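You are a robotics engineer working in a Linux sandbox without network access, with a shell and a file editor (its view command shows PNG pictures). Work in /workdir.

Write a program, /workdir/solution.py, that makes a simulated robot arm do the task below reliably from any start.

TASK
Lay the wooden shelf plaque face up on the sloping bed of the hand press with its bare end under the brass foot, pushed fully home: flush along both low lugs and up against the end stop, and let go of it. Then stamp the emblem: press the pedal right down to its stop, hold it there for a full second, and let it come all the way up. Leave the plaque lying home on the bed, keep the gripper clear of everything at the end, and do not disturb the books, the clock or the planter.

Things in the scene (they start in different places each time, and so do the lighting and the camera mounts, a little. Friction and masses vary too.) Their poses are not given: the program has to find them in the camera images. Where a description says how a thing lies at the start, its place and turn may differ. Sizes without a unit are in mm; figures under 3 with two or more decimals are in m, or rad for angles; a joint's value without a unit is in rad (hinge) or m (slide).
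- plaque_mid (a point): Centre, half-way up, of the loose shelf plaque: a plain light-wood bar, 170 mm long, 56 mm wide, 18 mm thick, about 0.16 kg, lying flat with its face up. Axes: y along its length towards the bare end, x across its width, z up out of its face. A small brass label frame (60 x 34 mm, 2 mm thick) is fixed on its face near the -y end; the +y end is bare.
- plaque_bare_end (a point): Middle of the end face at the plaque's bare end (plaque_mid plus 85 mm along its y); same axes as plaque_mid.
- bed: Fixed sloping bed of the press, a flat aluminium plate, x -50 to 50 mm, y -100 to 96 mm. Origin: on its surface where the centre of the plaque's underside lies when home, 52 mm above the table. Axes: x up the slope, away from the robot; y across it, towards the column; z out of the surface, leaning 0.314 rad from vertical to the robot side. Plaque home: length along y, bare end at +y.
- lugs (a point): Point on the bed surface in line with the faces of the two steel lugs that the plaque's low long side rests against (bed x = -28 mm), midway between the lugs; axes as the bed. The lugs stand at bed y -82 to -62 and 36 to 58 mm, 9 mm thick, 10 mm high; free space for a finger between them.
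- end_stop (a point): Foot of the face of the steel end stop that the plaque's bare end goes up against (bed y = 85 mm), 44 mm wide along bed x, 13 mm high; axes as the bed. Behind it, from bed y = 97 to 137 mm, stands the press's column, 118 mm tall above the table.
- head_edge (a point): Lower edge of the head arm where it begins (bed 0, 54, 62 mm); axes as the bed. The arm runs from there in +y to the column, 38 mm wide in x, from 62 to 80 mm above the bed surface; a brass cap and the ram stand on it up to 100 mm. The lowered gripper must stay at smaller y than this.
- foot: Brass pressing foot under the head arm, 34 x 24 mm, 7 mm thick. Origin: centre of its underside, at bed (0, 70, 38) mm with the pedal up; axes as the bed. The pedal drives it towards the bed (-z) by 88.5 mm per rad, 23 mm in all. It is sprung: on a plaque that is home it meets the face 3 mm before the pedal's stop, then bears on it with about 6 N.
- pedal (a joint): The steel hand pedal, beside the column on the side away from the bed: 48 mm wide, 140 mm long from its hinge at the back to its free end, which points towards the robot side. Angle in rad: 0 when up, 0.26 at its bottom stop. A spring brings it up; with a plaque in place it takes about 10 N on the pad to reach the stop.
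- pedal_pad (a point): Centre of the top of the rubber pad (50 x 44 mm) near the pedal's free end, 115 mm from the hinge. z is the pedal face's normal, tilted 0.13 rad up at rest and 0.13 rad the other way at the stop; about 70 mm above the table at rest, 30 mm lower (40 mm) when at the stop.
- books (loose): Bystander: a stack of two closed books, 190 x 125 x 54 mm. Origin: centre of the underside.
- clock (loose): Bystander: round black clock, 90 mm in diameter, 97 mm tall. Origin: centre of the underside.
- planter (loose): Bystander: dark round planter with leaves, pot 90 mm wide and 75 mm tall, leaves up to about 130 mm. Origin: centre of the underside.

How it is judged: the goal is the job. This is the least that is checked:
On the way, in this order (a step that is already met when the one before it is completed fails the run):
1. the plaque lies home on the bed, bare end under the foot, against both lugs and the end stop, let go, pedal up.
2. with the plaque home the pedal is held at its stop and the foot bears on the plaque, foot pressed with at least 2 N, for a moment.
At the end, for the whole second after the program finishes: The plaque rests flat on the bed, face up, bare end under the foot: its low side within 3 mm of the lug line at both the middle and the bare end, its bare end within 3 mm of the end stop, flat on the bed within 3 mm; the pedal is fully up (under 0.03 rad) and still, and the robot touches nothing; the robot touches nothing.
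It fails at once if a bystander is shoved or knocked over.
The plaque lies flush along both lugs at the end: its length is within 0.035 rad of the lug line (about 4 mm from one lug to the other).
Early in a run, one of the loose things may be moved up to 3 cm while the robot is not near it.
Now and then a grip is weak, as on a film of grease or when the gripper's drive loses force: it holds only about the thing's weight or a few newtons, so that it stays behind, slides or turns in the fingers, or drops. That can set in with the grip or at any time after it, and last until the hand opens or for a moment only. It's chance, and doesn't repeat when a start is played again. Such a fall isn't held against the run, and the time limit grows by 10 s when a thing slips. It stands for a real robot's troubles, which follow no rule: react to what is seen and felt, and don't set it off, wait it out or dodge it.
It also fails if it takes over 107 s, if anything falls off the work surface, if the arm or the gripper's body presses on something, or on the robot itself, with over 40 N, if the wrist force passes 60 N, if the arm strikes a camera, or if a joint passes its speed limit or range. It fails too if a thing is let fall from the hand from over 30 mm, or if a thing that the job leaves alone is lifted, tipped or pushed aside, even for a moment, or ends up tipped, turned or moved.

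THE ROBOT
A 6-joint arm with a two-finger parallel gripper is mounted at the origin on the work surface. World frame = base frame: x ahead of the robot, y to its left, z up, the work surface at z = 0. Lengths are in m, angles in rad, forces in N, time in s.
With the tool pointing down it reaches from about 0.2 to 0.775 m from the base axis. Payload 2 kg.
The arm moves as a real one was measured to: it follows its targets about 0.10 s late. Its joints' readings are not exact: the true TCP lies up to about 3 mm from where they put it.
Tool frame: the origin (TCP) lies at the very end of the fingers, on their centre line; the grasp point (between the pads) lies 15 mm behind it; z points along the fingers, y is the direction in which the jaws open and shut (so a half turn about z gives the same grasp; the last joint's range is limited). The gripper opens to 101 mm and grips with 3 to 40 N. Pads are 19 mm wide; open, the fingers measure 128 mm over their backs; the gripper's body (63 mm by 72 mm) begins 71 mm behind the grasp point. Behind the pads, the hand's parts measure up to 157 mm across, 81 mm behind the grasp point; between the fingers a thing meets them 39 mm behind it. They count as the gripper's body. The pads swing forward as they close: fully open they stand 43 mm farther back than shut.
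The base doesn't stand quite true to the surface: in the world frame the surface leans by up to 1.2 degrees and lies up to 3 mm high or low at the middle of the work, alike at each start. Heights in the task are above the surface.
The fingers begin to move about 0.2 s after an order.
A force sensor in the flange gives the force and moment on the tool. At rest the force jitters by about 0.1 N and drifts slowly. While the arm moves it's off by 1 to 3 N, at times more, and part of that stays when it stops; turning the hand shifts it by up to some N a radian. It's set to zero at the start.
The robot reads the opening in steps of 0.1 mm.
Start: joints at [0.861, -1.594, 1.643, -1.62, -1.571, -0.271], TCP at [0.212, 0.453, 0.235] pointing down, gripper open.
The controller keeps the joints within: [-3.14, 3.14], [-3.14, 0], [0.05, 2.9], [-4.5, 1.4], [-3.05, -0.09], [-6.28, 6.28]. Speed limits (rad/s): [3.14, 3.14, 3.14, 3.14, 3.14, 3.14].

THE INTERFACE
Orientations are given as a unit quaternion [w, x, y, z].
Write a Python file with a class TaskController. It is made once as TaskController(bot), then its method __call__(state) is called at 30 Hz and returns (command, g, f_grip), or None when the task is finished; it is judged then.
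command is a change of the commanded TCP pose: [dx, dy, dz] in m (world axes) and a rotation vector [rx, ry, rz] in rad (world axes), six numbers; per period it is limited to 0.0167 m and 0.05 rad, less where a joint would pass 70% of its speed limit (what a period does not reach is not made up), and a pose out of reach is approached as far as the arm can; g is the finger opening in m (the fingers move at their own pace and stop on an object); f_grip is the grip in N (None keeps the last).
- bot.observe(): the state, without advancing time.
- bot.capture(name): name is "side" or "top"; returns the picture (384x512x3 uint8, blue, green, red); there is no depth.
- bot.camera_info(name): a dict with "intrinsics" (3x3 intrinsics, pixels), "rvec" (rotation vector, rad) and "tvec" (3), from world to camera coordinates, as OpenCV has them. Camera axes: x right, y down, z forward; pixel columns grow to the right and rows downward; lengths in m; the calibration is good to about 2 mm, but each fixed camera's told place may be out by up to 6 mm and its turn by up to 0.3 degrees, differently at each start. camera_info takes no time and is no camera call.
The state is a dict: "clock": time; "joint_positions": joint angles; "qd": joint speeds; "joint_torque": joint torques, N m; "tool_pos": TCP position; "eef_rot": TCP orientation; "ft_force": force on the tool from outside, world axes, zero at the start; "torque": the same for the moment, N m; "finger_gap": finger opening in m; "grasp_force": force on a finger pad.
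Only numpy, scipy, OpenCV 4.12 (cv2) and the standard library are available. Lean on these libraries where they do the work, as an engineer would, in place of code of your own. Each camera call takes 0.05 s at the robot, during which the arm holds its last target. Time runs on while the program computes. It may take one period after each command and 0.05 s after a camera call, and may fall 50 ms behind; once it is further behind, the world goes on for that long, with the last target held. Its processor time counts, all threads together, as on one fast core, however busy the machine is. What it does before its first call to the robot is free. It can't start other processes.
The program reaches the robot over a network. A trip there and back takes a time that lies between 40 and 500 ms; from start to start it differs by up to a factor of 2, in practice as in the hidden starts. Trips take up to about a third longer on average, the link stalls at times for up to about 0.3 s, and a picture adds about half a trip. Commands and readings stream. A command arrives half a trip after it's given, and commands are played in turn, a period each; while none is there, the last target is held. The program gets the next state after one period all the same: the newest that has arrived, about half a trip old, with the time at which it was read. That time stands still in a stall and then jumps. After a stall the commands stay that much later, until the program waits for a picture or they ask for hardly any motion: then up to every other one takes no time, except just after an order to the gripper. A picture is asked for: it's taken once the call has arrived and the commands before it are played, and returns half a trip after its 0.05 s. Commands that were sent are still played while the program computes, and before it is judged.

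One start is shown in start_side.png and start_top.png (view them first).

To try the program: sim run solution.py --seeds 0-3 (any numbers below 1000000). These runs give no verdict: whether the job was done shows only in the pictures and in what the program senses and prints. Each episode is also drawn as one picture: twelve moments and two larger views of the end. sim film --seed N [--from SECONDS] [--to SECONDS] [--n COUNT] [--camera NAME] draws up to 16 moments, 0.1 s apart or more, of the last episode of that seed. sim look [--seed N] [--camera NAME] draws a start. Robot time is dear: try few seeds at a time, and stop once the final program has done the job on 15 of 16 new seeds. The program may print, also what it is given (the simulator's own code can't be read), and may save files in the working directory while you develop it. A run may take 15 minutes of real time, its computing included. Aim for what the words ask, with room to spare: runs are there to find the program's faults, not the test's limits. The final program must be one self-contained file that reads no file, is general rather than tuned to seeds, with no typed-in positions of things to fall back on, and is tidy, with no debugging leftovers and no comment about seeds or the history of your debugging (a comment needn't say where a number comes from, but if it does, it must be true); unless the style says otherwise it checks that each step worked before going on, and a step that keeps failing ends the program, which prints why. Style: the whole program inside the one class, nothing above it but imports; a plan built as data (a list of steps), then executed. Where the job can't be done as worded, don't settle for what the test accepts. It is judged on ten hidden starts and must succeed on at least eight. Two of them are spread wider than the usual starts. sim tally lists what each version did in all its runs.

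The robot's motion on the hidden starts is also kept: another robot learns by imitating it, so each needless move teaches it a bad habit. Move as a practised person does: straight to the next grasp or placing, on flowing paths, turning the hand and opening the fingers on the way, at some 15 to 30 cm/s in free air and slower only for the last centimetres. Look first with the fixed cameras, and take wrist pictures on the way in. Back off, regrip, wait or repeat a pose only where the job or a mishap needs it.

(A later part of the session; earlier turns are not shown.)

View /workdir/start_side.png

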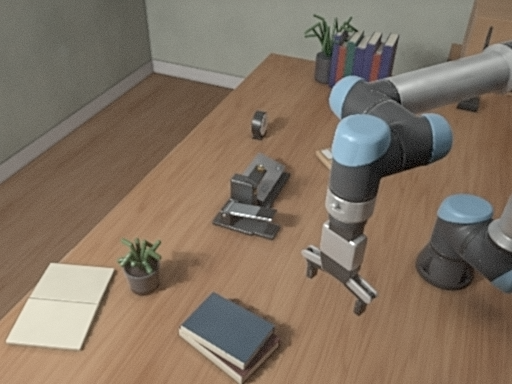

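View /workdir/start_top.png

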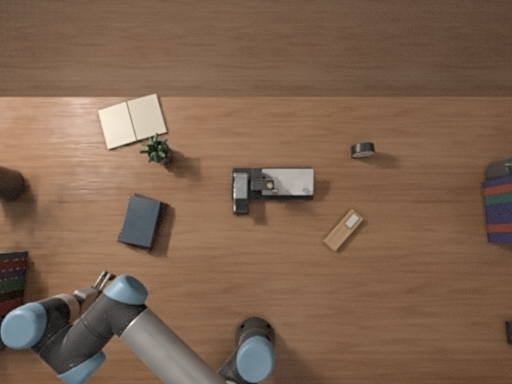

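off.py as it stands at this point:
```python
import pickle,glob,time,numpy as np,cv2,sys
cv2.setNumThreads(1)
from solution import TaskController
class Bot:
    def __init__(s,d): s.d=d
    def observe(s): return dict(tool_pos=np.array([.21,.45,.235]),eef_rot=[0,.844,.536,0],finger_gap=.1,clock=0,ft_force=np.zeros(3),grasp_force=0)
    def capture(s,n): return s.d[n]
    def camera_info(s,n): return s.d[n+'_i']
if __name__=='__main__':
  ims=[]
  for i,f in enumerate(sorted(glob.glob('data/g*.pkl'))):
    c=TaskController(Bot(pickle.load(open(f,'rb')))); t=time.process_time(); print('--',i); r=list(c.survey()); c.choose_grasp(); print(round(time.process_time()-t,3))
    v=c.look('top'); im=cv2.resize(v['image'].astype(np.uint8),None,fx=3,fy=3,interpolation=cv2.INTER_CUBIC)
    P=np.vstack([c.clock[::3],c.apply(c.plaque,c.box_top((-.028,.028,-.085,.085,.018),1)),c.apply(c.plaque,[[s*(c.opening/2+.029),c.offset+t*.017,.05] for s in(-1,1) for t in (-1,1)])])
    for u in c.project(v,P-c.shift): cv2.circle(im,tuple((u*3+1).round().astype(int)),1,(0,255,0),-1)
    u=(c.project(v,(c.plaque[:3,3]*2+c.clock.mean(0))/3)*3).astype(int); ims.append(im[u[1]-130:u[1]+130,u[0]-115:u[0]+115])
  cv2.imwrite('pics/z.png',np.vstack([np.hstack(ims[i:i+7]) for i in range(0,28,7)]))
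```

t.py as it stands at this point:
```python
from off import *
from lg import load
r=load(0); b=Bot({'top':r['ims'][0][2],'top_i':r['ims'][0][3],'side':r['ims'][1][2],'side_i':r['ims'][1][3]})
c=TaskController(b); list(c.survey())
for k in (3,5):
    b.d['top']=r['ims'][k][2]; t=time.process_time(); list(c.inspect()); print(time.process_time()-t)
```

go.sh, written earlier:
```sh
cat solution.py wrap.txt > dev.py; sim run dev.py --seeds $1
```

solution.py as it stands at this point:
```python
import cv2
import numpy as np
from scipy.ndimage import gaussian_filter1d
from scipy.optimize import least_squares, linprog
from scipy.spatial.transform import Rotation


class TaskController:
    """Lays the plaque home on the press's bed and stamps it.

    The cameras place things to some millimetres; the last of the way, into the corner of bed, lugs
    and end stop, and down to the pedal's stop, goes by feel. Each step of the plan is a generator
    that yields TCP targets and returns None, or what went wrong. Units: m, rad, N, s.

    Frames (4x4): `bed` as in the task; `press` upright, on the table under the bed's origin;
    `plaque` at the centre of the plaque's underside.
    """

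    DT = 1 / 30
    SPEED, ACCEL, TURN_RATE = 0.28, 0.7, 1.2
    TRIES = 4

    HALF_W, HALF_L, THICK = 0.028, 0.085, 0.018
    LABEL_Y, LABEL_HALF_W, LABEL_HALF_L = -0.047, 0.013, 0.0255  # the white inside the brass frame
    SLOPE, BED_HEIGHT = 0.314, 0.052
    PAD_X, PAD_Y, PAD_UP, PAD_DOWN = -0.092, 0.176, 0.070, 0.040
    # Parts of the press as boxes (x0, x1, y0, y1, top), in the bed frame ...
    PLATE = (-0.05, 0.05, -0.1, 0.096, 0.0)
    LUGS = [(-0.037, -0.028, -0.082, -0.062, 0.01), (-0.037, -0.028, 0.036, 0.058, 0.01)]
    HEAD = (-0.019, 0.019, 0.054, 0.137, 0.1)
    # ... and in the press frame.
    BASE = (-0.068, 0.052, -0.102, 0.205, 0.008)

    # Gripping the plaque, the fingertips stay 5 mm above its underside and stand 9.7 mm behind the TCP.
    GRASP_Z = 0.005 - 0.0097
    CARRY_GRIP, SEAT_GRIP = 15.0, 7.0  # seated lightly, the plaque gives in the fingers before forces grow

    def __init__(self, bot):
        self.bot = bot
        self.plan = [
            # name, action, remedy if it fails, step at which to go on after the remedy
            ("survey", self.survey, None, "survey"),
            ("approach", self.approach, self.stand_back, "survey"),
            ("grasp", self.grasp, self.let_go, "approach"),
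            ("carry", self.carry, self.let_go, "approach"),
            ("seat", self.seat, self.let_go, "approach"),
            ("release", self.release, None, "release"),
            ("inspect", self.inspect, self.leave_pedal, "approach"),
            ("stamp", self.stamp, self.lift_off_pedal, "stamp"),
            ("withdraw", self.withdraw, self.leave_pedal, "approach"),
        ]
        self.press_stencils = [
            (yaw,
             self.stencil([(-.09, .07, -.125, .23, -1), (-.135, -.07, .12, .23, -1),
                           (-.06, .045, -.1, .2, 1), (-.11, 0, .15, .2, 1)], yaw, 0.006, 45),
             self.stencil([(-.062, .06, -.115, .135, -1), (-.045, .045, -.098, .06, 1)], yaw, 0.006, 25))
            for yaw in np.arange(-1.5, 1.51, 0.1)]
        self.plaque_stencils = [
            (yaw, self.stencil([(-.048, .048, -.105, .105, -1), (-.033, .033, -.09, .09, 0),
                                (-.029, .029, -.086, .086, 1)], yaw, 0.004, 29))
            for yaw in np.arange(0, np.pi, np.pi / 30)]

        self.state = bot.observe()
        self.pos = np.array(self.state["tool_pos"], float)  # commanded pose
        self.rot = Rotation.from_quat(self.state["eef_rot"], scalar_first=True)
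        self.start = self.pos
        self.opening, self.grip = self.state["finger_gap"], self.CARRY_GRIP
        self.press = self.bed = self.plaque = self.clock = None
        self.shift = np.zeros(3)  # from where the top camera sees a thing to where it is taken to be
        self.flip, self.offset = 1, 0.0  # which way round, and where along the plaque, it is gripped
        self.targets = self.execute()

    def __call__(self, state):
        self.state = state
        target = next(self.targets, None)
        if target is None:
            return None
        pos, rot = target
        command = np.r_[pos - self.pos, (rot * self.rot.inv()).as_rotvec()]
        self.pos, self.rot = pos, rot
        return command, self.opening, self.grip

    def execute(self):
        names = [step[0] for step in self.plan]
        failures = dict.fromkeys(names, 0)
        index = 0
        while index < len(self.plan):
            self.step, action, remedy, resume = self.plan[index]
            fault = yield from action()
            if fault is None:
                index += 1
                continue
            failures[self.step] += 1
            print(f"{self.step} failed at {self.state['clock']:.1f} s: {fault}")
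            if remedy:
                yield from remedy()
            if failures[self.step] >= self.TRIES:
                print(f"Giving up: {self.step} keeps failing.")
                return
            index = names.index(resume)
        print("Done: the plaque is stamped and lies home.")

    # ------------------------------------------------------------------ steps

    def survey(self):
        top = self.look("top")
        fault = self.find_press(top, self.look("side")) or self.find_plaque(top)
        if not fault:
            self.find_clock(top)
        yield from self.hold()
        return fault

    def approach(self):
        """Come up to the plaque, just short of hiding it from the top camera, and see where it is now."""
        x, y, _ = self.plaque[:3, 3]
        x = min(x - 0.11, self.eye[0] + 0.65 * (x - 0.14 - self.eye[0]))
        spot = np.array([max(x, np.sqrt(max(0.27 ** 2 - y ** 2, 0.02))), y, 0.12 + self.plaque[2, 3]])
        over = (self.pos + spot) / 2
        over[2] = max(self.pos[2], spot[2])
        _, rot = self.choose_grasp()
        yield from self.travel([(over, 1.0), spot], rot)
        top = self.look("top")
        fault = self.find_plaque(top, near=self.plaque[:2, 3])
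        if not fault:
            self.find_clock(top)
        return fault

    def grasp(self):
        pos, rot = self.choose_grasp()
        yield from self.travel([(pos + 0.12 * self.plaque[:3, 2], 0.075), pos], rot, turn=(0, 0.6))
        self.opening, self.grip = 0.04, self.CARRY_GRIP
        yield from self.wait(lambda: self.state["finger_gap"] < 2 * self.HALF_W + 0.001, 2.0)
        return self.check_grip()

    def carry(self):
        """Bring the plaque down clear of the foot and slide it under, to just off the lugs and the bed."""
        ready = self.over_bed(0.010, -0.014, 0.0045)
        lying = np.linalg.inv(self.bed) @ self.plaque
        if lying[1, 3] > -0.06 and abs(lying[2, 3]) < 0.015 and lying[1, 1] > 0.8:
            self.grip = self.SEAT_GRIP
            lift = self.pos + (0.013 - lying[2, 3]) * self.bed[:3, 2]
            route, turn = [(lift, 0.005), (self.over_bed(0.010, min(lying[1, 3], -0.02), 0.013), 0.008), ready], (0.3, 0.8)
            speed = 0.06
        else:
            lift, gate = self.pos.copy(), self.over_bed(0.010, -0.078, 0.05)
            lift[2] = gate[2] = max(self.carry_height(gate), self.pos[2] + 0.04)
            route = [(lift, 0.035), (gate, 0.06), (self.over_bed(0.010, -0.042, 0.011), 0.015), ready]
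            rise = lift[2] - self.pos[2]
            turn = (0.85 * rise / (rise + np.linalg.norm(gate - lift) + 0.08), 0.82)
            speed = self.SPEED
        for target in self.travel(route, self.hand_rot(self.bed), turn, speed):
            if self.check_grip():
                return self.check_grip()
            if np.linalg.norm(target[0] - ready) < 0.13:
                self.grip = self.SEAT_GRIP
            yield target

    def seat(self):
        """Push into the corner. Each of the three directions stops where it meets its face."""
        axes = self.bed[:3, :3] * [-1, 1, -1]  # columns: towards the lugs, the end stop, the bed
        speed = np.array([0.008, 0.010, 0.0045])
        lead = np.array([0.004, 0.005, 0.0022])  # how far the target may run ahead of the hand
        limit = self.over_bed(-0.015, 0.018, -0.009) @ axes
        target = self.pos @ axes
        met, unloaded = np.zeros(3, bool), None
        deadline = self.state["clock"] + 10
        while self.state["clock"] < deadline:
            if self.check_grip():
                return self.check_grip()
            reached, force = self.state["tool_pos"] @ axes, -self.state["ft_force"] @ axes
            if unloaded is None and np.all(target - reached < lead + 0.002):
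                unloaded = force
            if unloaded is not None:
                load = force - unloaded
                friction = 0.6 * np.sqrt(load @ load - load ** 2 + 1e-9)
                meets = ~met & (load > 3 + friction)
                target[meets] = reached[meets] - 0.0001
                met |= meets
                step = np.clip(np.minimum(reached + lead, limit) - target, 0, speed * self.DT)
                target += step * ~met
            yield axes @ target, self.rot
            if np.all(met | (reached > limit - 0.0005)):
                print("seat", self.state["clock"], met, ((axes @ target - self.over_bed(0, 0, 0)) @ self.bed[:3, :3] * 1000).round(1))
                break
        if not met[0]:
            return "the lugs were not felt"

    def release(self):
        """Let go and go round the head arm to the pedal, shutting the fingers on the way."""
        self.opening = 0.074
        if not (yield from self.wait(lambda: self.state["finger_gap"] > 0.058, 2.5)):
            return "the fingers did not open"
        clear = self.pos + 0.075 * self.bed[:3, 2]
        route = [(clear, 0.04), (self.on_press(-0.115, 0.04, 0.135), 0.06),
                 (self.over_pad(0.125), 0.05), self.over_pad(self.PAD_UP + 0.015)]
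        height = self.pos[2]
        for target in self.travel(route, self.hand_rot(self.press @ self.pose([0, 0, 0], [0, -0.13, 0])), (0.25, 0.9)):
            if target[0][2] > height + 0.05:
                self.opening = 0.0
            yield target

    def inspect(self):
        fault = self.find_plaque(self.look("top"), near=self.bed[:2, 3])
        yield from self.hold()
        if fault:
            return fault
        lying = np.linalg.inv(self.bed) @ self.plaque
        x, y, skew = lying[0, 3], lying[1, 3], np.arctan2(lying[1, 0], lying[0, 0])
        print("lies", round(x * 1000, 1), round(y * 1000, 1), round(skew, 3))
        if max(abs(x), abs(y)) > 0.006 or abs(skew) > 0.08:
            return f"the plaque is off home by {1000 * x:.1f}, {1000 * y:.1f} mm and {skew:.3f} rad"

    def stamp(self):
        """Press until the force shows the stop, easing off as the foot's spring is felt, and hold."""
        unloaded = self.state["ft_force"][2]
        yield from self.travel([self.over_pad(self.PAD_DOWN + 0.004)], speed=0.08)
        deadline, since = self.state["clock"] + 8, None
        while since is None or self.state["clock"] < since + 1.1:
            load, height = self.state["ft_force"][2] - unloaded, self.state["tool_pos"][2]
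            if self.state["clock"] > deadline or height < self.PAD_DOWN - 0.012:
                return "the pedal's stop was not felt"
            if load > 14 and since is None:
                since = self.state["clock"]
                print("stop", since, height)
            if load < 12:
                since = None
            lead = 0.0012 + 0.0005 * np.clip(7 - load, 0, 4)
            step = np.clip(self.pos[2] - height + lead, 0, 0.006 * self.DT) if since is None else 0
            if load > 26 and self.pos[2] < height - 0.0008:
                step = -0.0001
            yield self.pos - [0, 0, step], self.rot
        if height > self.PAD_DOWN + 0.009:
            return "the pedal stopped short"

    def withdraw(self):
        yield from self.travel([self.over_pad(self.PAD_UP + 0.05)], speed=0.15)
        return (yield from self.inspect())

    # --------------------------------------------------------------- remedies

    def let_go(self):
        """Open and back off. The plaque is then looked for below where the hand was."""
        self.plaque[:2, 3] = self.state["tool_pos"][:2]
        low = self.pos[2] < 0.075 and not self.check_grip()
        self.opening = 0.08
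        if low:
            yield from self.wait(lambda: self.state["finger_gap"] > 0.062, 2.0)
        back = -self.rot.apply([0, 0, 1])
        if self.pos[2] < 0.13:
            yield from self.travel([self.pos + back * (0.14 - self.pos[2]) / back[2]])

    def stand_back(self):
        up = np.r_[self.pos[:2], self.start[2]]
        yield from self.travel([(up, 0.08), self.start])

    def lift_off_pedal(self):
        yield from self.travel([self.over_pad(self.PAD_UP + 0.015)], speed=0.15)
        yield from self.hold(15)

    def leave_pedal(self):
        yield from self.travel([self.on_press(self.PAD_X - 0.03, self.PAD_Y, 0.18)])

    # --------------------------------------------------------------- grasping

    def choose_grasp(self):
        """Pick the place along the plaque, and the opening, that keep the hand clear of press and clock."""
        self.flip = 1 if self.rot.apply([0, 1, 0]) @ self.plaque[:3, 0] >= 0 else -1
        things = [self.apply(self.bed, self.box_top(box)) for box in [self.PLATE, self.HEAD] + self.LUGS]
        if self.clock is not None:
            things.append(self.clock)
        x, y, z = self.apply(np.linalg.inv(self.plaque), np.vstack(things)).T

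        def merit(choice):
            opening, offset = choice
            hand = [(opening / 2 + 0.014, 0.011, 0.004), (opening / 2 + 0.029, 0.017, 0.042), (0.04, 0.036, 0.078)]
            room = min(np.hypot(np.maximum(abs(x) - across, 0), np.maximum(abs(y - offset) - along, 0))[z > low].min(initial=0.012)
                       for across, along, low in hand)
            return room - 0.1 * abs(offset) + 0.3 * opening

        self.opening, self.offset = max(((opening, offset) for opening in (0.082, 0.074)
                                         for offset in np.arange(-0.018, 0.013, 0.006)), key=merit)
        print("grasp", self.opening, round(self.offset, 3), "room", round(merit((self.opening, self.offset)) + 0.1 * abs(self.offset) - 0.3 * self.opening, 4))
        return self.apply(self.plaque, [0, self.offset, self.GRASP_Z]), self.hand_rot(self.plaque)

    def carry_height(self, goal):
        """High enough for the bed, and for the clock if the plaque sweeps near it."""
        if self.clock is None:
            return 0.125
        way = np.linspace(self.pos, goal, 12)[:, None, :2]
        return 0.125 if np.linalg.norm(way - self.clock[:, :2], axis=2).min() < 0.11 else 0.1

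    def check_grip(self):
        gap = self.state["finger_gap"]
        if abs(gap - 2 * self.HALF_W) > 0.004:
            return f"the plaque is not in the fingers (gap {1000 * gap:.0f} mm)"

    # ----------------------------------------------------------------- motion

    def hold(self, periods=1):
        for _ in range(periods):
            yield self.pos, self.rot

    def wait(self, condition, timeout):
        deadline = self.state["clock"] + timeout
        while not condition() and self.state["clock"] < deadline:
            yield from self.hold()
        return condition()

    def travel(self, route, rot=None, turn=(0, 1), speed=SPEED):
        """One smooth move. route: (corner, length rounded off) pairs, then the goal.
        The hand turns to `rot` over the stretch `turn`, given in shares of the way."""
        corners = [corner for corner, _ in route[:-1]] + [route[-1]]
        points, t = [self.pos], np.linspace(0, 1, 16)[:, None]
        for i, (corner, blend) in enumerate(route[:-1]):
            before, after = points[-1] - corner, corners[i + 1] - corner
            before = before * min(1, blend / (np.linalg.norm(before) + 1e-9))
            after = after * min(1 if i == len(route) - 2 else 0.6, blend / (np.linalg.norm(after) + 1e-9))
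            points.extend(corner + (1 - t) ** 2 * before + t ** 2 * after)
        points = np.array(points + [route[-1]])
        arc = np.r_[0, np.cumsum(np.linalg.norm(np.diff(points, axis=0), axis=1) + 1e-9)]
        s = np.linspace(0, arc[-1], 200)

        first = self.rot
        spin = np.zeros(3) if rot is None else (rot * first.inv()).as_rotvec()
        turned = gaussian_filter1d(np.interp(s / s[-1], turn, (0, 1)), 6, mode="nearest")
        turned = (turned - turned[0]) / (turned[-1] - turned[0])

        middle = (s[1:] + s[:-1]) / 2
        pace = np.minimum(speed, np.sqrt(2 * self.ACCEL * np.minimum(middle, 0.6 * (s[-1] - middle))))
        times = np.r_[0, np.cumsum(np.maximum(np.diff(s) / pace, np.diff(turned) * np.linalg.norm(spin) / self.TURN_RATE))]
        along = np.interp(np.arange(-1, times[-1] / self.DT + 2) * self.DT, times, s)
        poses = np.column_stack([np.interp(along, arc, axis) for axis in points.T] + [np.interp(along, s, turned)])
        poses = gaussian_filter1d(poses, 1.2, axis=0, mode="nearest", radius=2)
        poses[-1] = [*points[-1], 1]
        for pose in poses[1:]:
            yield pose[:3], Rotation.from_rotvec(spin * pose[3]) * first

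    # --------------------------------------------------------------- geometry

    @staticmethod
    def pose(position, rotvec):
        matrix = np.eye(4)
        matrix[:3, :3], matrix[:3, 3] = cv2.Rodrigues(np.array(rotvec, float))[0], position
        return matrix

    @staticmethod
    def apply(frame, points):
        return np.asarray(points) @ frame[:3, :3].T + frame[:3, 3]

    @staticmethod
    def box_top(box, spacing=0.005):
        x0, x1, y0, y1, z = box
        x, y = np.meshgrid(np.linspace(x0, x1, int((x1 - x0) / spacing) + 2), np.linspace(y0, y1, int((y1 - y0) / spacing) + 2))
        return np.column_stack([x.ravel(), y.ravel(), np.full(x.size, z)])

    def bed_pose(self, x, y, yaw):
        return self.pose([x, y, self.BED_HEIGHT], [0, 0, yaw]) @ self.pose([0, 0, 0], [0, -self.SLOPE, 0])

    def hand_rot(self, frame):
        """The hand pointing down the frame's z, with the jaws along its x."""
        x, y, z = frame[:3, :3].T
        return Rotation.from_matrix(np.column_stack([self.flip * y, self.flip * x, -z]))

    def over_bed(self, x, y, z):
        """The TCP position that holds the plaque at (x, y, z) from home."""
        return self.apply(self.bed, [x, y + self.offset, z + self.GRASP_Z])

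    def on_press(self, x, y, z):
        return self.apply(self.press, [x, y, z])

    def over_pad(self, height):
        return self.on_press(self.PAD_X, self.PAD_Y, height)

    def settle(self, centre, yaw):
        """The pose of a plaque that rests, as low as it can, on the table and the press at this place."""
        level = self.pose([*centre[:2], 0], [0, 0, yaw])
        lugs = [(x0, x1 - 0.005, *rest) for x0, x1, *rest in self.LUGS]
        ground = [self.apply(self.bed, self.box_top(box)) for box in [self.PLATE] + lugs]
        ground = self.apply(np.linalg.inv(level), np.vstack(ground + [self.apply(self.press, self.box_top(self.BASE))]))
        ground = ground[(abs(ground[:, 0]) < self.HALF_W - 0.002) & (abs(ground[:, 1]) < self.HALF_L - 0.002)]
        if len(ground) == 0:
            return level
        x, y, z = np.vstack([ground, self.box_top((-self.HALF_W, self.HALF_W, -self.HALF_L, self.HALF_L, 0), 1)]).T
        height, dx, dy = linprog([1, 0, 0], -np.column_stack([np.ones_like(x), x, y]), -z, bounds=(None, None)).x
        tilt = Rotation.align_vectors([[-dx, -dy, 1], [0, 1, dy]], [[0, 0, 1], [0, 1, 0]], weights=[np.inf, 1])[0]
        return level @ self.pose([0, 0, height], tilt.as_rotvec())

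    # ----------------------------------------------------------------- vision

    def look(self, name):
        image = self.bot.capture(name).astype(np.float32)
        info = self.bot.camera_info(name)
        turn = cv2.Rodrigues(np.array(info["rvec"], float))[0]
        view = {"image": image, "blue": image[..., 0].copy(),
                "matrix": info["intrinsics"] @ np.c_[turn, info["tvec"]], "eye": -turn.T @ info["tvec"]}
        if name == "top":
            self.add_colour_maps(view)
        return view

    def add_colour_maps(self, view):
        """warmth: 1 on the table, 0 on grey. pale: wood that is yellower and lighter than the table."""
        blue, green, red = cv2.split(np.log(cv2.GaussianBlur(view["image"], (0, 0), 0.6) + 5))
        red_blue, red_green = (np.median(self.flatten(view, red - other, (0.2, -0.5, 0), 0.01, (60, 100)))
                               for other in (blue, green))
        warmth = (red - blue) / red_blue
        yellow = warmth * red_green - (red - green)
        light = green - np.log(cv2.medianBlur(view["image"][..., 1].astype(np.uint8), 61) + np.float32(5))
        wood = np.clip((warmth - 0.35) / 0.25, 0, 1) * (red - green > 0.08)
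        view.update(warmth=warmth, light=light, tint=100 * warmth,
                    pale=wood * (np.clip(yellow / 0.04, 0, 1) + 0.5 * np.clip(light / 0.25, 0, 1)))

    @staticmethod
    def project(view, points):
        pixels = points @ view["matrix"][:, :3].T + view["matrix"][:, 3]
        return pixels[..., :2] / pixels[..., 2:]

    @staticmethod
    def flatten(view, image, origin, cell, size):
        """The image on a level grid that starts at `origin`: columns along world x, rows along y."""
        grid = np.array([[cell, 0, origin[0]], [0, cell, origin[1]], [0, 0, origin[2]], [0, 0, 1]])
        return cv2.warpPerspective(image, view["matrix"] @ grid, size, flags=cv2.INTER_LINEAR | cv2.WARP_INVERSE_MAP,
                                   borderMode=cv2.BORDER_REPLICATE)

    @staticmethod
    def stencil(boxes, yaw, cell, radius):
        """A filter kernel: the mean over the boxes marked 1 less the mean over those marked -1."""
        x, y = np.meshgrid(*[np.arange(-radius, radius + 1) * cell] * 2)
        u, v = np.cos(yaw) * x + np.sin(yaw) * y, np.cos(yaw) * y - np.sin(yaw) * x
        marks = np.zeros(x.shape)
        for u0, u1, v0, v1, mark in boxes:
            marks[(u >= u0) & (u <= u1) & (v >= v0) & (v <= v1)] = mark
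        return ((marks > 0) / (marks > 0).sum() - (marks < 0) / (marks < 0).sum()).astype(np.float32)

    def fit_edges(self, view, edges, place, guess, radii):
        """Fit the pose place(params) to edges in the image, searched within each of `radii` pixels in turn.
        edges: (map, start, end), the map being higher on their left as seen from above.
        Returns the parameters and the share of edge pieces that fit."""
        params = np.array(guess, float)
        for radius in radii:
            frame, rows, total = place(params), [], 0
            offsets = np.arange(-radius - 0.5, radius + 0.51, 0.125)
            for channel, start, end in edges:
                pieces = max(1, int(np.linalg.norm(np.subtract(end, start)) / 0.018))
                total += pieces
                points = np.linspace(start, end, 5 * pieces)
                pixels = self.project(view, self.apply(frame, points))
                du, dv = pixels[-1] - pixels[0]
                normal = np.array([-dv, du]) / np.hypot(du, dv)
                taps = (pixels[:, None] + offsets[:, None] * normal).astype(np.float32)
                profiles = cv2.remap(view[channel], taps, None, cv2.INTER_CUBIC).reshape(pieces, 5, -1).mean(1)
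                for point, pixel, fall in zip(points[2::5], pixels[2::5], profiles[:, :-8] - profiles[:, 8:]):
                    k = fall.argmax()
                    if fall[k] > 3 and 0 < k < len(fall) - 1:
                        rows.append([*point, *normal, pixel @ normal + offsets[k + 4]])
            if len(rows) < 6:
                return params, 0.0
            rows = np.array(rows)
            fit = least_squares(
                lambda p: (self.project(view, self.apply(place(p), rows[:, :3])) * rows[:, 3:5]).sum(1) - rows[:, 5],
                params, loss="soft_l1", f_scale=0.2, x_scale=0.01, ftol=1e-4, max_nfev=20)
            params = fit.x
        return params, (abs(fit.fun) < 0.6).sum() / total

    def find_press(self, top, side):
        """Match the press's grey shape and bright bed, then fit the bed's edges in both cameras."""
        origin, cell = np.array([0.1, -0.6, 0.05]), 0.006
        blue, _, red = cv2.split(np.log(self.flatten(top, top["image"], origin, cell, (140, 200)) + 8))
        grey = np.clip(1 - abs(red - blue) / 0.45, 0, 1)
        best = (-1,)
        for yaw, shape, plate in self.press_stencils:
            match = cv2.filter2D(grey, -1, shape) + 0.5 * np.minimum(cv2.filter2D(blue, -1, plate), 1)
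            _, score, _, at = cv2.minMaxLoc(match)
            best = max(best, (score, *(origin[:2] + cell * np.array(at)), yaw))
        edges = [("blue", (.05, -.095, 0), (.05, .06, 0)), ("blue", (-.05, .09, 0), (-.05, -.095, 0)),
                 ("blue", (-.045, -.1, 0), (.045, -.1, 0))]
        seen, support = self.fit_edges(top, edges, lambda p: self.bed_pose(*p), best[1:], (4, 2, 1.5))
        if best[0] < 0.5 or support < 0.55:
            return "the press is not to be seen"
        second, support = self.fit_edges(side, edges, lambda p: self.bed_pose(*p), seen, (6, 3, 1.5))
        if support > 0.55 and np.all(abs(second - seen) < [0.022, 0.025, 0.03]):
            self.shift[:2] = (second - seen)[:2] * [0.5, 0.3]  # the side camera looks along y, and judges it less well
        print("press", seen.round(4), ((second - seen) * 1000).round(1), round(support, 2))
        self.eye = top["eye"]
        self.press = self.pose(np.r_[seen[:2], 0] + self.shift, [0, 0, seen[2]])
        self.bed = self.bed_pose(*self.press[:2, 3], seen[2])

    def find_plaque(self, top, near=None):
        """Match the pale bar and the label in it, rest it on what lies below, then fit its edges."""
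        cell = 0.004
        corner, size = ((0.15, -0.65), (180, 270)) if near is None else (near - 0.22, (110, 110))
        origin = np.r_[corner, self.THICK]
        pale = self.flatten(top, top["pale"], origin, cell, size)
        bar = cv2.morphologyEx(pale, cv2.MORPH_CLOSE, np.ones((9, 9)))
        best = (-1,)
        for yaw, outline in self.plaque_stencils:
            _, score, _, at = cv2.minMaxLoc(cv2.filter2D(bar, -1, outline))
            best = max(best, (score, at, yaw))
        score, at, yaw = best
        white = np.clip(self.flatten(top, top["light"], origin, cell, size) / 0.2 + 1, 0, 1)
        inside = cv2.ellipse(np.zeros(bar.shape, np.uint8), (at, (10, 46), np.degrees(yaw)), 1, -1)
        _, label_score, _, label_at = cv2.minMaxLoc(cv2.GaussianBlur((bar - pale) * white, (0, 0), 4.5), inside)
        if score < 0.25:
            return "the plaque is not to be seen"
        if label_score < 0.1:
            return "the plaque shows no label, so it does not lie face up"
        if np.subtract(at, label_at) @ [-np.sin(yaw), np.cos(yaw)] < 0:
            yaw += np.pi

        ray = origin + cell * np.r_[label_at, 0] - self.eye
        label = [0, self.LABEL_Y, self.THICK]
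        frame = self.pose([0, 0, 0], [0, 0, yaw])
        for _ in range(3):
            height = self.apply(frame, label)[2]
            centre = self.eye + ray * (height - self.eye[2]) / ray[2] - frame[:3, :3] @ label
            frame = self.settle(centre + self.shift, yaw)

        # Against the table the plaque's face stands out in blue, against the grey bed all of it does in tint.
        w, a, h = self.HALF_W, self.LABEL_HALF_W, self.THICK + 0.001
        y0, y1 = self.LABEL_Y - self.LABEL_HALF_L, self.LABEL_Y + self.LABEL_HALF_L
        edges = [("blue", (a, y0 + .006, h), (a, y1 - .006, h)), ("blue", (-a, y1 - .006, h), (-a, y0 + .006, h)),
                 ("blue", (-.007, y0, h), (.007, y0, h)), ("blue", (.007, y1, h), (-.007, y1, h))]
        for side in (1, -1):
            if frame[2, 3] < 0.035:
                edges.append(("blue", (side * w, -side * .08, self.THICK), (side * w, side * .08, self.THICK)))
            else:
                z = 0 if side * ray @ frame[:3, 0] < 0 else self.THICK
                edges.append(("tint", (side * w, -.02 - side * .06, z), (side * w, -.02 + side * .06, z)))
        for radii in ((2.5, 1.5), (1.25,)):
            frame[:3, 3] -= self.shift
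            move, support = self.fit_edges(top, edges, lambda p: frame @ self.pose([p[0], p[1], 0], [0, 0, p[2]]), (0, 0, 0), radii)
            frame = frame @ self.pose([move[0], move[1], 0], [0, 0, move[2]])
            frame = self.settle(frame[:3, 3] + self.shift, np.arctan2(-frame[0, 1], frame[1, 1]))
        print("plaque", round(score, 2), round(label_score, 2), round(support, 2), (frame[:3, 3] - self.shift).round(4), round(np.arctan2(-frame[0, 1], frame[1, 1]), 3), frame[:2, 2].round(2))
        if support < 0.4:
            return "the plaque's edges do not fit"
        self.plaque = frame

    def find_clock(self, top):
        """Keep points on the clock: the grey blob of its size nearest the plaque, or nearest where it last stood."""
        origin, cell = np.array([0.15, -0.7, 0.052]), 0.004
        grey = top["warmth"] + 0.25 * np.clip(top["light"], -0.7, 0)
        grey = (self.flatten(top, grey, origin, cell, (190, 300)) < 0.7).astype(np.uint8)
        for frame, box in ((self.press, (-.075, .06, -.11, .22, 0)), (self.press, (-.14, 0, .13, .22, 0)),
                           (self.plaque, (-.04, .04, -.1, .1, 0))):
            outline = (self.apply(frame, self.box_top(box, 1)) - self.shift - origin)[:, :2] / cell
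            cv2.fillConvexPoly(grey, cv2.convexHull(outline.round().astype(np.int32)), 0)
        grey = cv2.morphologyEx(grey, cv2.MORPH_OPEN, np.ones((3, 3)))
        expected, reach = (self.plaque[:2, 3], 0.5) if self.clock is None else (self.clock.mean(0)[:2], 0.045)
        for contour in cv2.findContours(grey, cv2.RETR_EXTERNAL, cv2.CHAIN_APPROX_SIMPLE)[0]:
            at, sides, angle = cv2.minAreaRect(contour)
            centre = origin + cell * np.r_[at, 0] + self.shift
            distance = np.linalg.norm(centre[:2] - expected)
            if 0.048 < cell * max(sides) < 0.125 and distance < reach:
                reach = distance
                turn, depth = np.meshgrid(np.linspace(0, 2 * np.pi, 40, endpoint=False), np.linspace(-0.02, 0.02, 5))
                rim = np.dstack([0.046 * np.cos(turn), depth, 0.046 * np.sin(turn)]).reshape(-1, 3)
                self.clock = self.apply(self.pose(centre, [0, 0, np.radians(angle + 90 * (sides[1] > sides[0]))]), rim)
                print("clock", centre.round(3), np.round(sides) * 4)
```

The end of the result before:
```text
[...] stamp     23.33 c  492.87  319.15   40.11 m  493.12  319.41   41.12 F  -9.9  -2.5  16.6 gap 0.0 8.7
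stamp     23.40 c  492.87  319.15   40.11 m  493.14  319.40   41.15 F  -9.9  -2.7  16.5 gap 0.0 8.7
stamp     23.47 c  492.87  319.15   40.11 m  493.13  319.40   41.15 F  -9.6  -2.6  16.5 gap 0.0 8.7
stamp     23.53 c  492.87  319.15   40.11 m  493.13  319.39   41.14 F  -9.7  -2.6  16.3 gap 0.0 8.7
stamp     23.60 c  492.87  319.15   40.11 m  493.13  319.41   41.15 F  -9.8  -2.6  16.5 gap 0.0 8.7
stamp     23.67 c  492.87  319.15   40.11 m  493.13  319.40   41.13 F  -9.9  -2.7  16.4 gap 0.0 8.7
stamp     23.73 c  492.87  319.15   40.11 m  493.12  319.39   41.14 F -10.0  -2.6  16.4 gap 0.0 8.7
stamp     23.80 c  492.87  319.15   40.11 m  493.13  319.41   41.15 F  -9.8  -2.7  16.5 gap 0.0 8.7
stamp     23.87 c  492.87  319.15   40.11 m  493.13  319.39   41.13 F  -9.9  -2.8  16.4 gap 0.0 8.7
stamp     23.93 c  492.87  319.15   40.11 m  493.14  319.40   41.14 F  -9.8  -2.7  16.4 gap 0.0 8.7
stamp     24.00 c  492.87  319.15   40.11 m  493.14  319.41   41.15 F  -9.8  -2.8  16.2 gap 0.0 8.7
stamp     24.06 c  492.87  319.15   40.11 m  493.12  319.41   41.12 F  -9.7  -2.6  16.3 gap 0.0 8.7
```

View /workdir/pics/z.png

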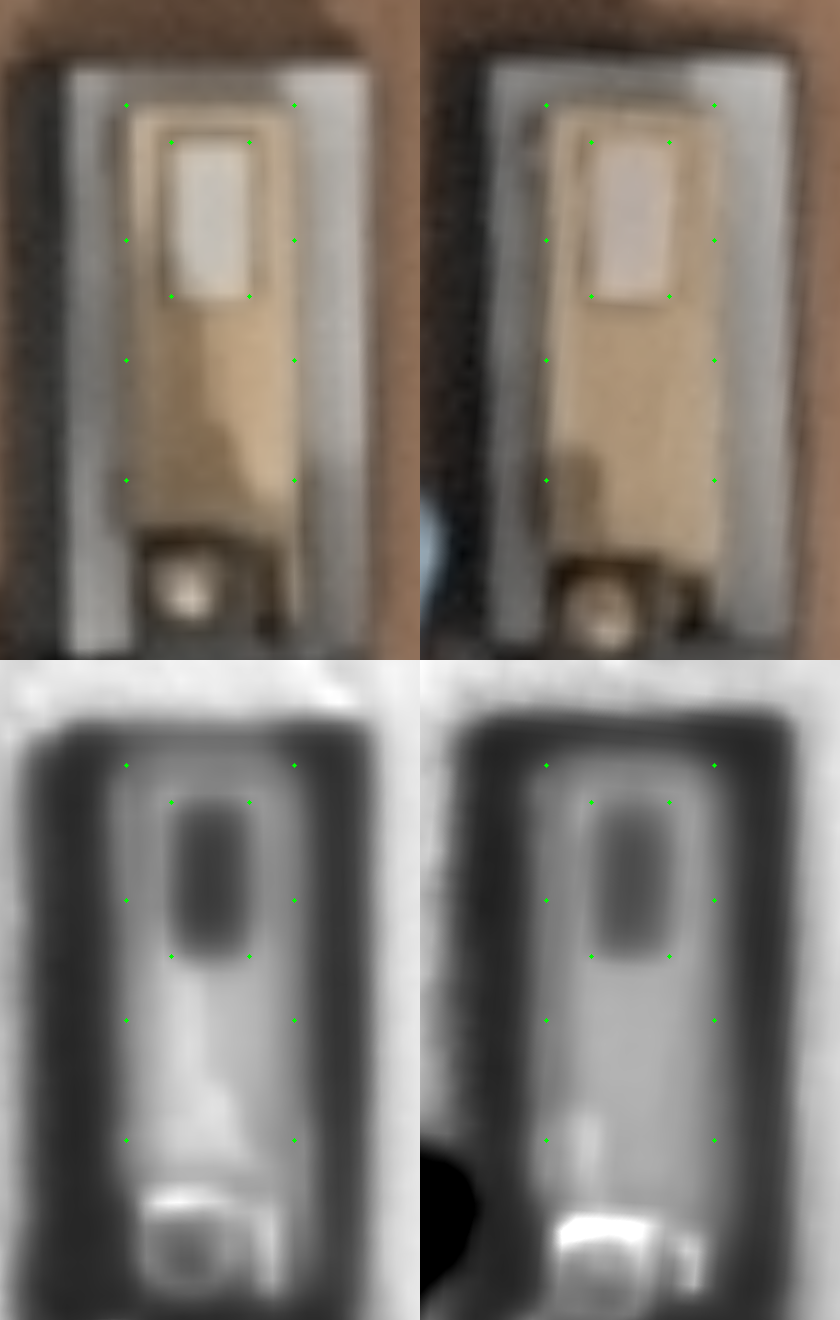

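```bash
cd /workdir; python3 - <<'E'
s=open('solution.py').read()
def rep(a,b):
    global s
    assert s.count(a)==1,a
    s=s.replace(a,b)
def between(a,b,new):
    global s
    i=s.index(a); j=s.index(b,i); s=s[:i]+new+s[j:]
between("        self.plan = [","        self.press_stencils",'''        finish = [self.grasp, self.carry, self.seat, self.release, self.inspect, self.stamp, self.withdraw]
        self.plan = [self.survey, self.approach] + finish
        # What takes the place of the rest of the plan when a step fails.
        self.fallbacks = {
            self.survey: self.plan,
            self.approach: [self.relocate] + finish,
            self.relocate: [self.stand_back, self.survey] + finish,
            self.grasp: [self.let_go, self.relocate] + finish,
            self.carry: [self.let_go, self.relocate] + finish,
            self.seat: [self.let_go, self.relocate] + finish,
            self.release: finish[3:],
            self.inspect: [self.leave_pedal, self.relocate] + finish,
            self.stamp: [self.lift_off_pedal] + finish[5:],
            self.withdraw: [self.leave_pedal, self.relocate] + finish,
        }
''')
between("        self.plaque_stencils = [","        self.state = bot","        self.plaque_stencils = [(yaw, self.plaque_stencil(yaw, 0.004)) for yaw in np.arange(0, np.pi, np.pi / 30)]\n\n")
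between("    def execute","    # ------------------------------------------------------------------ steps",'''    def execute(self):
        steps, failures = list(self.plan), Counter()
        while steps:
            step = steps.pop(0)
            self.step = step.__name__
            fault = yield from step()
            if fault:
                failures[step] += 1
                print(f"{step.__name__} failed at {self.state['clock']:.1f} s: {fault}")
                if failures[step] == self.TRIES:
                    print(f"Giving up: {step.__name__} keeps failing.")
                    return
                steps = list(self.fallbacks[step])
        print("Done: the plaque is stamped and lies home.")

''')
s="from collections import Counter\n\n"+s
between("    def approach","    def grasp",'''    def approach(self):
        """Arc over the press to just above the plaque, and see whether it still lies where it did."""
        pos, rot = self.choose_grasp()
        hover = pos + [0, 0, 0.085]
        over = 0.35 * self.pos + 0.65 * hover
        over[2] = self.pos[2]
        yield from self.travel([(over, 1.0), hover], rot)
        top = self.look("top")
        fault = self.track_plaque(top)
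        self.find_clock(top)
        return fault

''')
rep('''        yield from self.travel([(pos + 0.12 * self.plaque[:3, 2], 0.075), pos], rot, turn=(0, 0.6))
''','''        up = self.plaque[:3, 2]
        over = pos + up * np.clip((self.pos[2] - pos[2]) / up[2], 0.08, 0.16)
        yield from self.travel([(over, 0.07), pos], rot, turn=(0, 0.55))
''')
rep("0.056,","0.056,") if False else None
rep("2 * self.HALF_W + 0.001, 2.0)","2 * self.HALF_W + 0.001, 1.6)")
rep("self.over_bed(0.010, -0.014, 0.0045)","self.over_bed(0.010, -0.014, 0.0065)")
rep("-0.042, 0.011), 0.015","-0.042, 0.012), 0.015")
rep("met, unloaded = np.zeros(3, bool), None","met, arrived = np.zeros(3, bool), False\n        unloaded = -self.state[\"ft_force\"] @ axes")
between("            if unloaded is None and","                load = force",'''            if not arrived and np.all(target - reached < lead + 0.002):
                arrived = True
                unloaded = np.where(abs(force - unloaded) < 2.5, force, unloaded)  # a small change is the sensor's drift
            if arrived:
''')
between("        x, y, skew =","    def stamp",'''        (x, y, _), (bare_x, _, _) = self.apply(lying, [[0, self.LABEL_Y, 0], [0, 0.02, 0]]) - [0, self.LABEL_Y, 0]
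        print("lies", round(x * 1000, 1), round(y * 1000, 1), round(bare_x * 1000, 1))
        if max(abs(x), abs(y)) > 0.0025 or abs(bare_x) > 0.004:
            return f"the plaque lies {1000 * max(x, bare_x):.1f} mm off the lugs and {-1000 * y:.1f} mm off the end stop"

''')
rep("0.0012 + 0.0005","0.0018 + 0.0005")
rep("lead, 0, 0.006 * self.DT) if","lead, 0.0003 * self.DT, 0.006 * self.DT) if")
rep("    def stand_back",'''    def relocate(self):
        """Stand on the robot's side of where the plaque should be, out of the top camera's way, and find it."""
        x, y, _ = self.plaque[:3, 3]
        x = min(x - 0.12, self.eye[0] + 0.6 * (x - 0.16 - self.eye[0]))
        spot = np.array([max(x, np.sqrt(max(0.26 ** 2 - y ** 2, 0.02))), y, 0.18])
        yield from self.travel([(np.r_[self.pos[:2], max(self.pos[2], 0.18)], 0.05), spot])
        return self.find_plaque(self.look("top"), near=self.plaque[:2, 3])

    def stand_back''')
between("        low = self.pos[2]","    def relocate",'''        self.opening = 0.08
        if self.state["finger_gap"] > 0.05:
            yield from self.wait(lambda: self.state["finger_gap"] > 0.06, 2.0)
        back = -self.rot.apply([0, 0, 1])
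        if self.pos[2] < 0.12:
            yield from self.travel([self.pos + back * (0.13 - self.pos[2]) / back[2]])

''')
rep("    def fit_edges",'''    def plaque_stencil(self, yaw, cell):
        return self.stencil([(-.048, .048, -.105, .105, -1), (-.033, .033, -.09, .09, 0), (-.029, .029, -.086, .086, 1)],
                            yaw, cell, round(0.116 / cell))

    def fit_edges''')
rep('''        view.update(warmth=warmth, light=light, tint=100 * warmth,
''','''        view.update(warmth=warmth, light=light, tint=100 * warmth, wood=wood,
''')
rep('''            frame = self.settle(centre + self.shift, yaw)

''','''            frame = self.settle(centre + self.shift, yaw)
        return self.fit_plaque(top, frame, 0.4)

    def track_plaque(self, top):
        """Find the plaque within 4 cm of where it was, from the part of it that the hand does not hide."""
        cell, radius = 0.003, 52
        origin = self.plaque[:3, 3] - self.shift + [-radius * cell, -radius * cell, self.THICK]
        evidence = np.minimum(top["pale"], 0.9) - 0.45 * top["wood"]  # plaque +, table -, anything else 0
        evidence = self.flatten(top, evidence, origin, cell, (2 * radius + 1,) * 2)
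        best = (-1,)
        for yaw in self.heading(self.plaque) + np.array([-0.08, 0, 0.08]):
            match = cv2.matchTemplate(evidence, self.plaque_stencil(yaw, cell), cv2.TM_CCORR)
            _, score, _, at = cv2.minMaxLoc(match)
            best = max(best, (score, *(cell * (np.array(at) - len(match) // 2)), yaw))
        print("track", np.round(best, 3))
        if best[0] < 0.15:
            return "too little of the plaque is to be seen"
        return self.fit_plaque(top, self.settle(self.plaque[:2, 3] + best[1:3], best[3]), 0.2)

    def fit_plaque(self, top, frame, least_support):
        """Refine the plaque's pose on the edges of its label and its outline."""
''')
between("        for side in (1, -1):","        for radii in ((2.5",'''        for side in (1, -1):
            if frame[2, 3] < 0.035:
                edges.append(("blue", (side * w, -side * .08, self.THICK), (side * w, side * .08, self.THICK)))
                edges.append(("blue", (side * .02, side * self.HALF_L, self.THICK), (-side * .02, side * self.HALF_L, self.THICK)))
            else:
                z = 0 if side * (self.eye - frame[:3, 3]) @ frame[:3, 0] > 0 else self.THICK  # the side shows, or not
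                edges.append(("tint", (side * w, .014 - side * .028, z), (side * w, .014 + side * .028, z)))
''')
rep("np.arctan2(-frame[0, 1], frame[1, 1]))\n","self.heading(frame))\n")
between('        print("plaque"','            return "the plaque\'s edges','''        print("plaque", round(support, 2), (frame[:3, 3] - self.shift).round(4), round(self.heading(frame), 3), frame[:2, 2].round(2))
        if support < least_support:
''')
rep("    @staticmethod\n    def box_top",'''    @staticmethod
    def heading(frame):
        return np.arctan2(-frame[0, 1], frame[1, 1])

    @staticmethod
    def box_top''')
open('solution.py','w').write(s)
E
python3 off.py | grep plaque | awk '{printf $2" "}'; python3 t.py | grep lies; bash go.sh 10-13
```

```text
0.92 1.0 1.0 0.96 1.0 1.0 0.92 0.96 0.96 0.92 1.0 1.0 0.92 1.0 1.0 1.0 1.0 0.96 0.96 0.96 1.0 1.0 1.0 0.92 1.0 1.0 1.0 0.85 lies -0.1 0.4 0.5
lies 0.3 0.4 0.5
seed 10: ran (24.0 s, 0.26 s of it while the program computed)
  peaks (forces smoothed over 0.04 s; joint_speed as a share of its limit): {'wrist_N': 23.82, 'joint_speed': 0.4}
  printed:
    runs/r58745.pkl
    press [ 0.5777  0.0448 -0.1783] [-4.4 14.5  1.8] 1.0
    plaque 1.0 [ 0.4084 -0.3937  0.    ] 0.56 [0. 0.]
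    clock [ 0.648 -0.374  0.052] [52. 76.]
    grasp 0.082 0.0 room 0.012
    track [ 0.429  0.012 -0.015  0.56 ]
    plaque 0.73 [ 0.416  -0.4123  0.    ] 0.557 [0. 0.]
    clock [ 0.647 -0.375  0.052] [52. 76.]
    grasp 0.082 0.0 room 0.012
    seat 13.5833 [ True  True  True] [4.9 8.3 2.5]
    plaque 0.67 [0.5771 0.046  0.0517] -0.165 [-0.3   0.05]
    lies -0.2 1.0 -1.1
    stop 19.55 0.04058031196736804
    plaque 0.58 [0.5771 0.046  0.0518] -0.166 [-0.3   0.05]
    lies -0.2 1.1 -1.1
    Done: the plaque is stamped and lies home.
seed 11: ran (64.19 s, 0.67 s of it while the program computed)
  peaks (forces smoothed over 0.04 s; joint_speed as a share of its limit): {'wrist_N': 44.49, 'joint_speed': 0.37}
  printed:
    runs/r78453.pkl
    press [ 0.5077 -0.0714 -0.2324] [12.4  1.4  5.8] 0.91
    plaque 0.96 [ 0.4305 -0.3396  0.    ] -0.556 [0. 0.]
    clock [ 0.65  -0.354  0.052] [44. 80.]
    grasp 0.082 0.0 room 0.012
    track [ 0.438  0.003  0.039 -0.556]
    plaque 0.46 [ 0.3867 -0.3741  0.    ] -0.531 [0. 0.]
    clock [ 0.651 -0.356  0.052] [44. 80.]
    grasp 0.082 0.0 room 0.012
    plaque 0.67 [ 0.51   -0.0717  0.0528] -0.279 [-0.3   0.07]
    lies 0.1 0.3 3.4
    stop 23.5167 0.0397579635050666
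    plaque 0.75 [ 0.5042 -0.0709  0.0508] -0.163 [-0.3   0.07]
    lies -0.3 -0.2 -5.2
    withdraw failed at 26.0 s: the plaque lies -0.3 mm off the lugs and 0.2 mm off the end stop
    plaque 0.67 [ 0.5101 -0.072   0.0528] -0.281 [-0.3   0.07]
    grasp 0.082 0.0 room 0.012
    carry failed at 31.5 s: the plaque is not in the fingers (gap 51 mm)
    plaque 0.67 [ 0.5097 -0.0742  0.0528] -0.281 [-0.3   0.07]
    grasp 0.082 0.0 room 0.012
    seat 39.1417 [ True  True  True] [ 3.7 -0.5  0.5]
    plaque 0.83 [ 0.5101 -0.0737  0.0529] -0.29 [-0.3   0.07]
    lies 0.2 -1.5 4.2
    inspect failed at 42.0 s: the plaque lies 4.2 mm off the lugs and 1.5 mm off the end stop
    plaque 0.75 [ 0.5039 -0.0721  0.0508] -0.165 [-0.3   0.07]
    grasp 0.082 0.0 room 0.012
    seat failed at 47.9 s: the plaque is not in the fingers (gap 61 mm)
    plaque 0.75 [ 0.5064 -0.0853  0.0526] -0.273 [-0.3   0.07]
    grasp 0.082 0.0 room 0.012
    seat 55.2667 [ True  True  True] [3.4 0.2 0.5]
    plaque 0.67 [ 0.5096 -0.0735  0.0528] -0.284 [-0.3   0.07]
    lies -0.0 -1.5 3.6
    stop 60.175 0.039743768295012784
    plaque 0.67 [ 0.5099 -0.0736  0.0528] -0.284 [-0.3   0.07]
    lies 0.2 -1.5 3.8
    Done: the plaque is stamped and lies home.
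seed 12: ran (65.88 s, 0.85 s of it while the program computed)
  peaks (forces smoothed over 0.04 s; joint_speed as a share of its limit): {'wrist_N': 26.47, 'joint_speed': 0.33}
  printed:
    runs/r66346.pkl
    press [ 0.551   0.0103 -0.162 ] [ 5.  -2.6 14.3] 0.91
    plaque 0.92 [ 0.5375 -0.2956  0.    ] -0.323 [0. 0.]
    clock [ 0.625 -0.364  0.052] [52. 80.]
    grasp 0.082 0.0 room 0.0
    track [ 0.353 -0.009  0.015 -0.243]
    plaque 0.42 [ 0.5251 -0.2862  0.    ] -0.317 [0. 0.]
    grasp 0.082 0.012 room 0.0098
    seat 12.2333 [ True  True  True] [1.  7.8 2.4]
    plaque 0.92 [0.5481 0.0093 0.0511] -0.107 [-0.3   0.05]
    lies -0.1 -1.4 -4.0
    stop 17.6917 0.040597567842771215
    plaque 0.92 [0.5481 0.0095 0.0511] -0.104 [-0.3   0.05]
    lies 0.0 -1.1 -4.1
    withdraw failed at 20.4 s: the plaque lies 0.0 mm off the lugs and 1.1 mm off the end stop
    plaque 0.92 [0.5482 0.0094 0.0512] -0.105 [-0.3   0.05]
    grasp 0.082 0.0 room 0.012
    seat 28.55 [ True  True  True] [2.6 2.1 7.3]
    plaque 0.92 [0.5483 0.01   0.0512] -0.105 [-0.3   0.05]
    lies 0.1 -0.7 -3.9
    stop 34.05 0.04053516493634843
    plaque 0.75 [0.548  0.0099 0.051 ] -0.098 [-0.3   0.05]
    lies 0.1 -0.7 -4.4
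    withdraw failed at 36.7 s: the plaque lies 0.1 mm off the lugs and 0.7 mm off the end stop
    plaque 1.0 [0.5482 0.0098 0.0511] -0.097 [-0.3   0.05]
    grasp 0.082 0.0 room 0.012
    seat 44.8417 [ True  True  True] [2.5 2.1 6.6]
    plaque 0.92 [0.5482 0.0095 0.0511] -0.104 [-0.3   0.05]
    lies 0.1 -1.2 -4.0
    inspect failed at 47.8 s: the plaque lies 0.1 mm off the lugs and 1.2 mm off the end stop
    plaque 0.75 [0.5482 0.0096 0.0511] -0.107 [-0.3   0.05]
    grasp 0.082 0.0 room 0.012
    seat 56.15 [ True  True  True] [1.5 1.9 7.8]
    plaque 0.92 [0.5484 0.0104 0.0512] -0.108 [-0.3   0.05]
    lies -0.1 -0.2 -3.9
    stop 61.55 0.040576479701565166
    plaque 0.75 [0.5485 0.0103 0.0512] -0.105 [-0.3   0.05]
    lies 0.2 -0.3 -3.8
    Done: the plaque is stamped and lies home.
seed 13: ran (21.3 s, 0.35 s of it while the program computed)
  peaks (forces smoothed over 0.04 s; joint_speed as a share of its limit): {'wrist_N': 25.31, 'joint_speed': 0.25}
  printed:
    runs/r92002.pkl
    press [ 0.5544  0.0813 -0.1233] [-12.1  -4.7  12.5] 0.91
    plaque 1.0 [ 0.4728 -0.1511  0.    ] -0.909 [0. 0.]
    clock [ 0.66  -0.377  0.052] [72. 48.]
    grasp 0.082 0.0 room 0.012
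    track [ 0.26  -0.003 -0.027 -0.829]
    plaque 0.35 [ 0.4689 -0.1809  0.    ] -0.859 [0. 0.]
    clock [ 0.66  -0.375  0.052] [76. 48.]
    grasp 0.082 0.0 room 0.012
    seat 11.3667 [ True  True  True] [0.9 2.4 3.3]
    plaque 0.75 [0.5557 0.0803 0.0525] -0.153 [-0.31  0.04]
    lies 0.1 -0.8 2.2
    stop 16.9 0.04148159917488167
    plaque 0.75 [0.5557 0.0801 0.0525] -0.147 [-0.31  0.04]
    lies 0.4 -1.0 2.0
    Done: the plaque is stamped and lies home.
seed 10 drawn, picture: /workdir/pics/film_38_10.png
seed 11 drawn, picture: /workdir/pics/film_38_11.png
seed 12 drawn, picture: /workdir/pics/film_38_12.png
seed 13 drawn, picture: /workdir/pics/film_38_13.png
4 run
```

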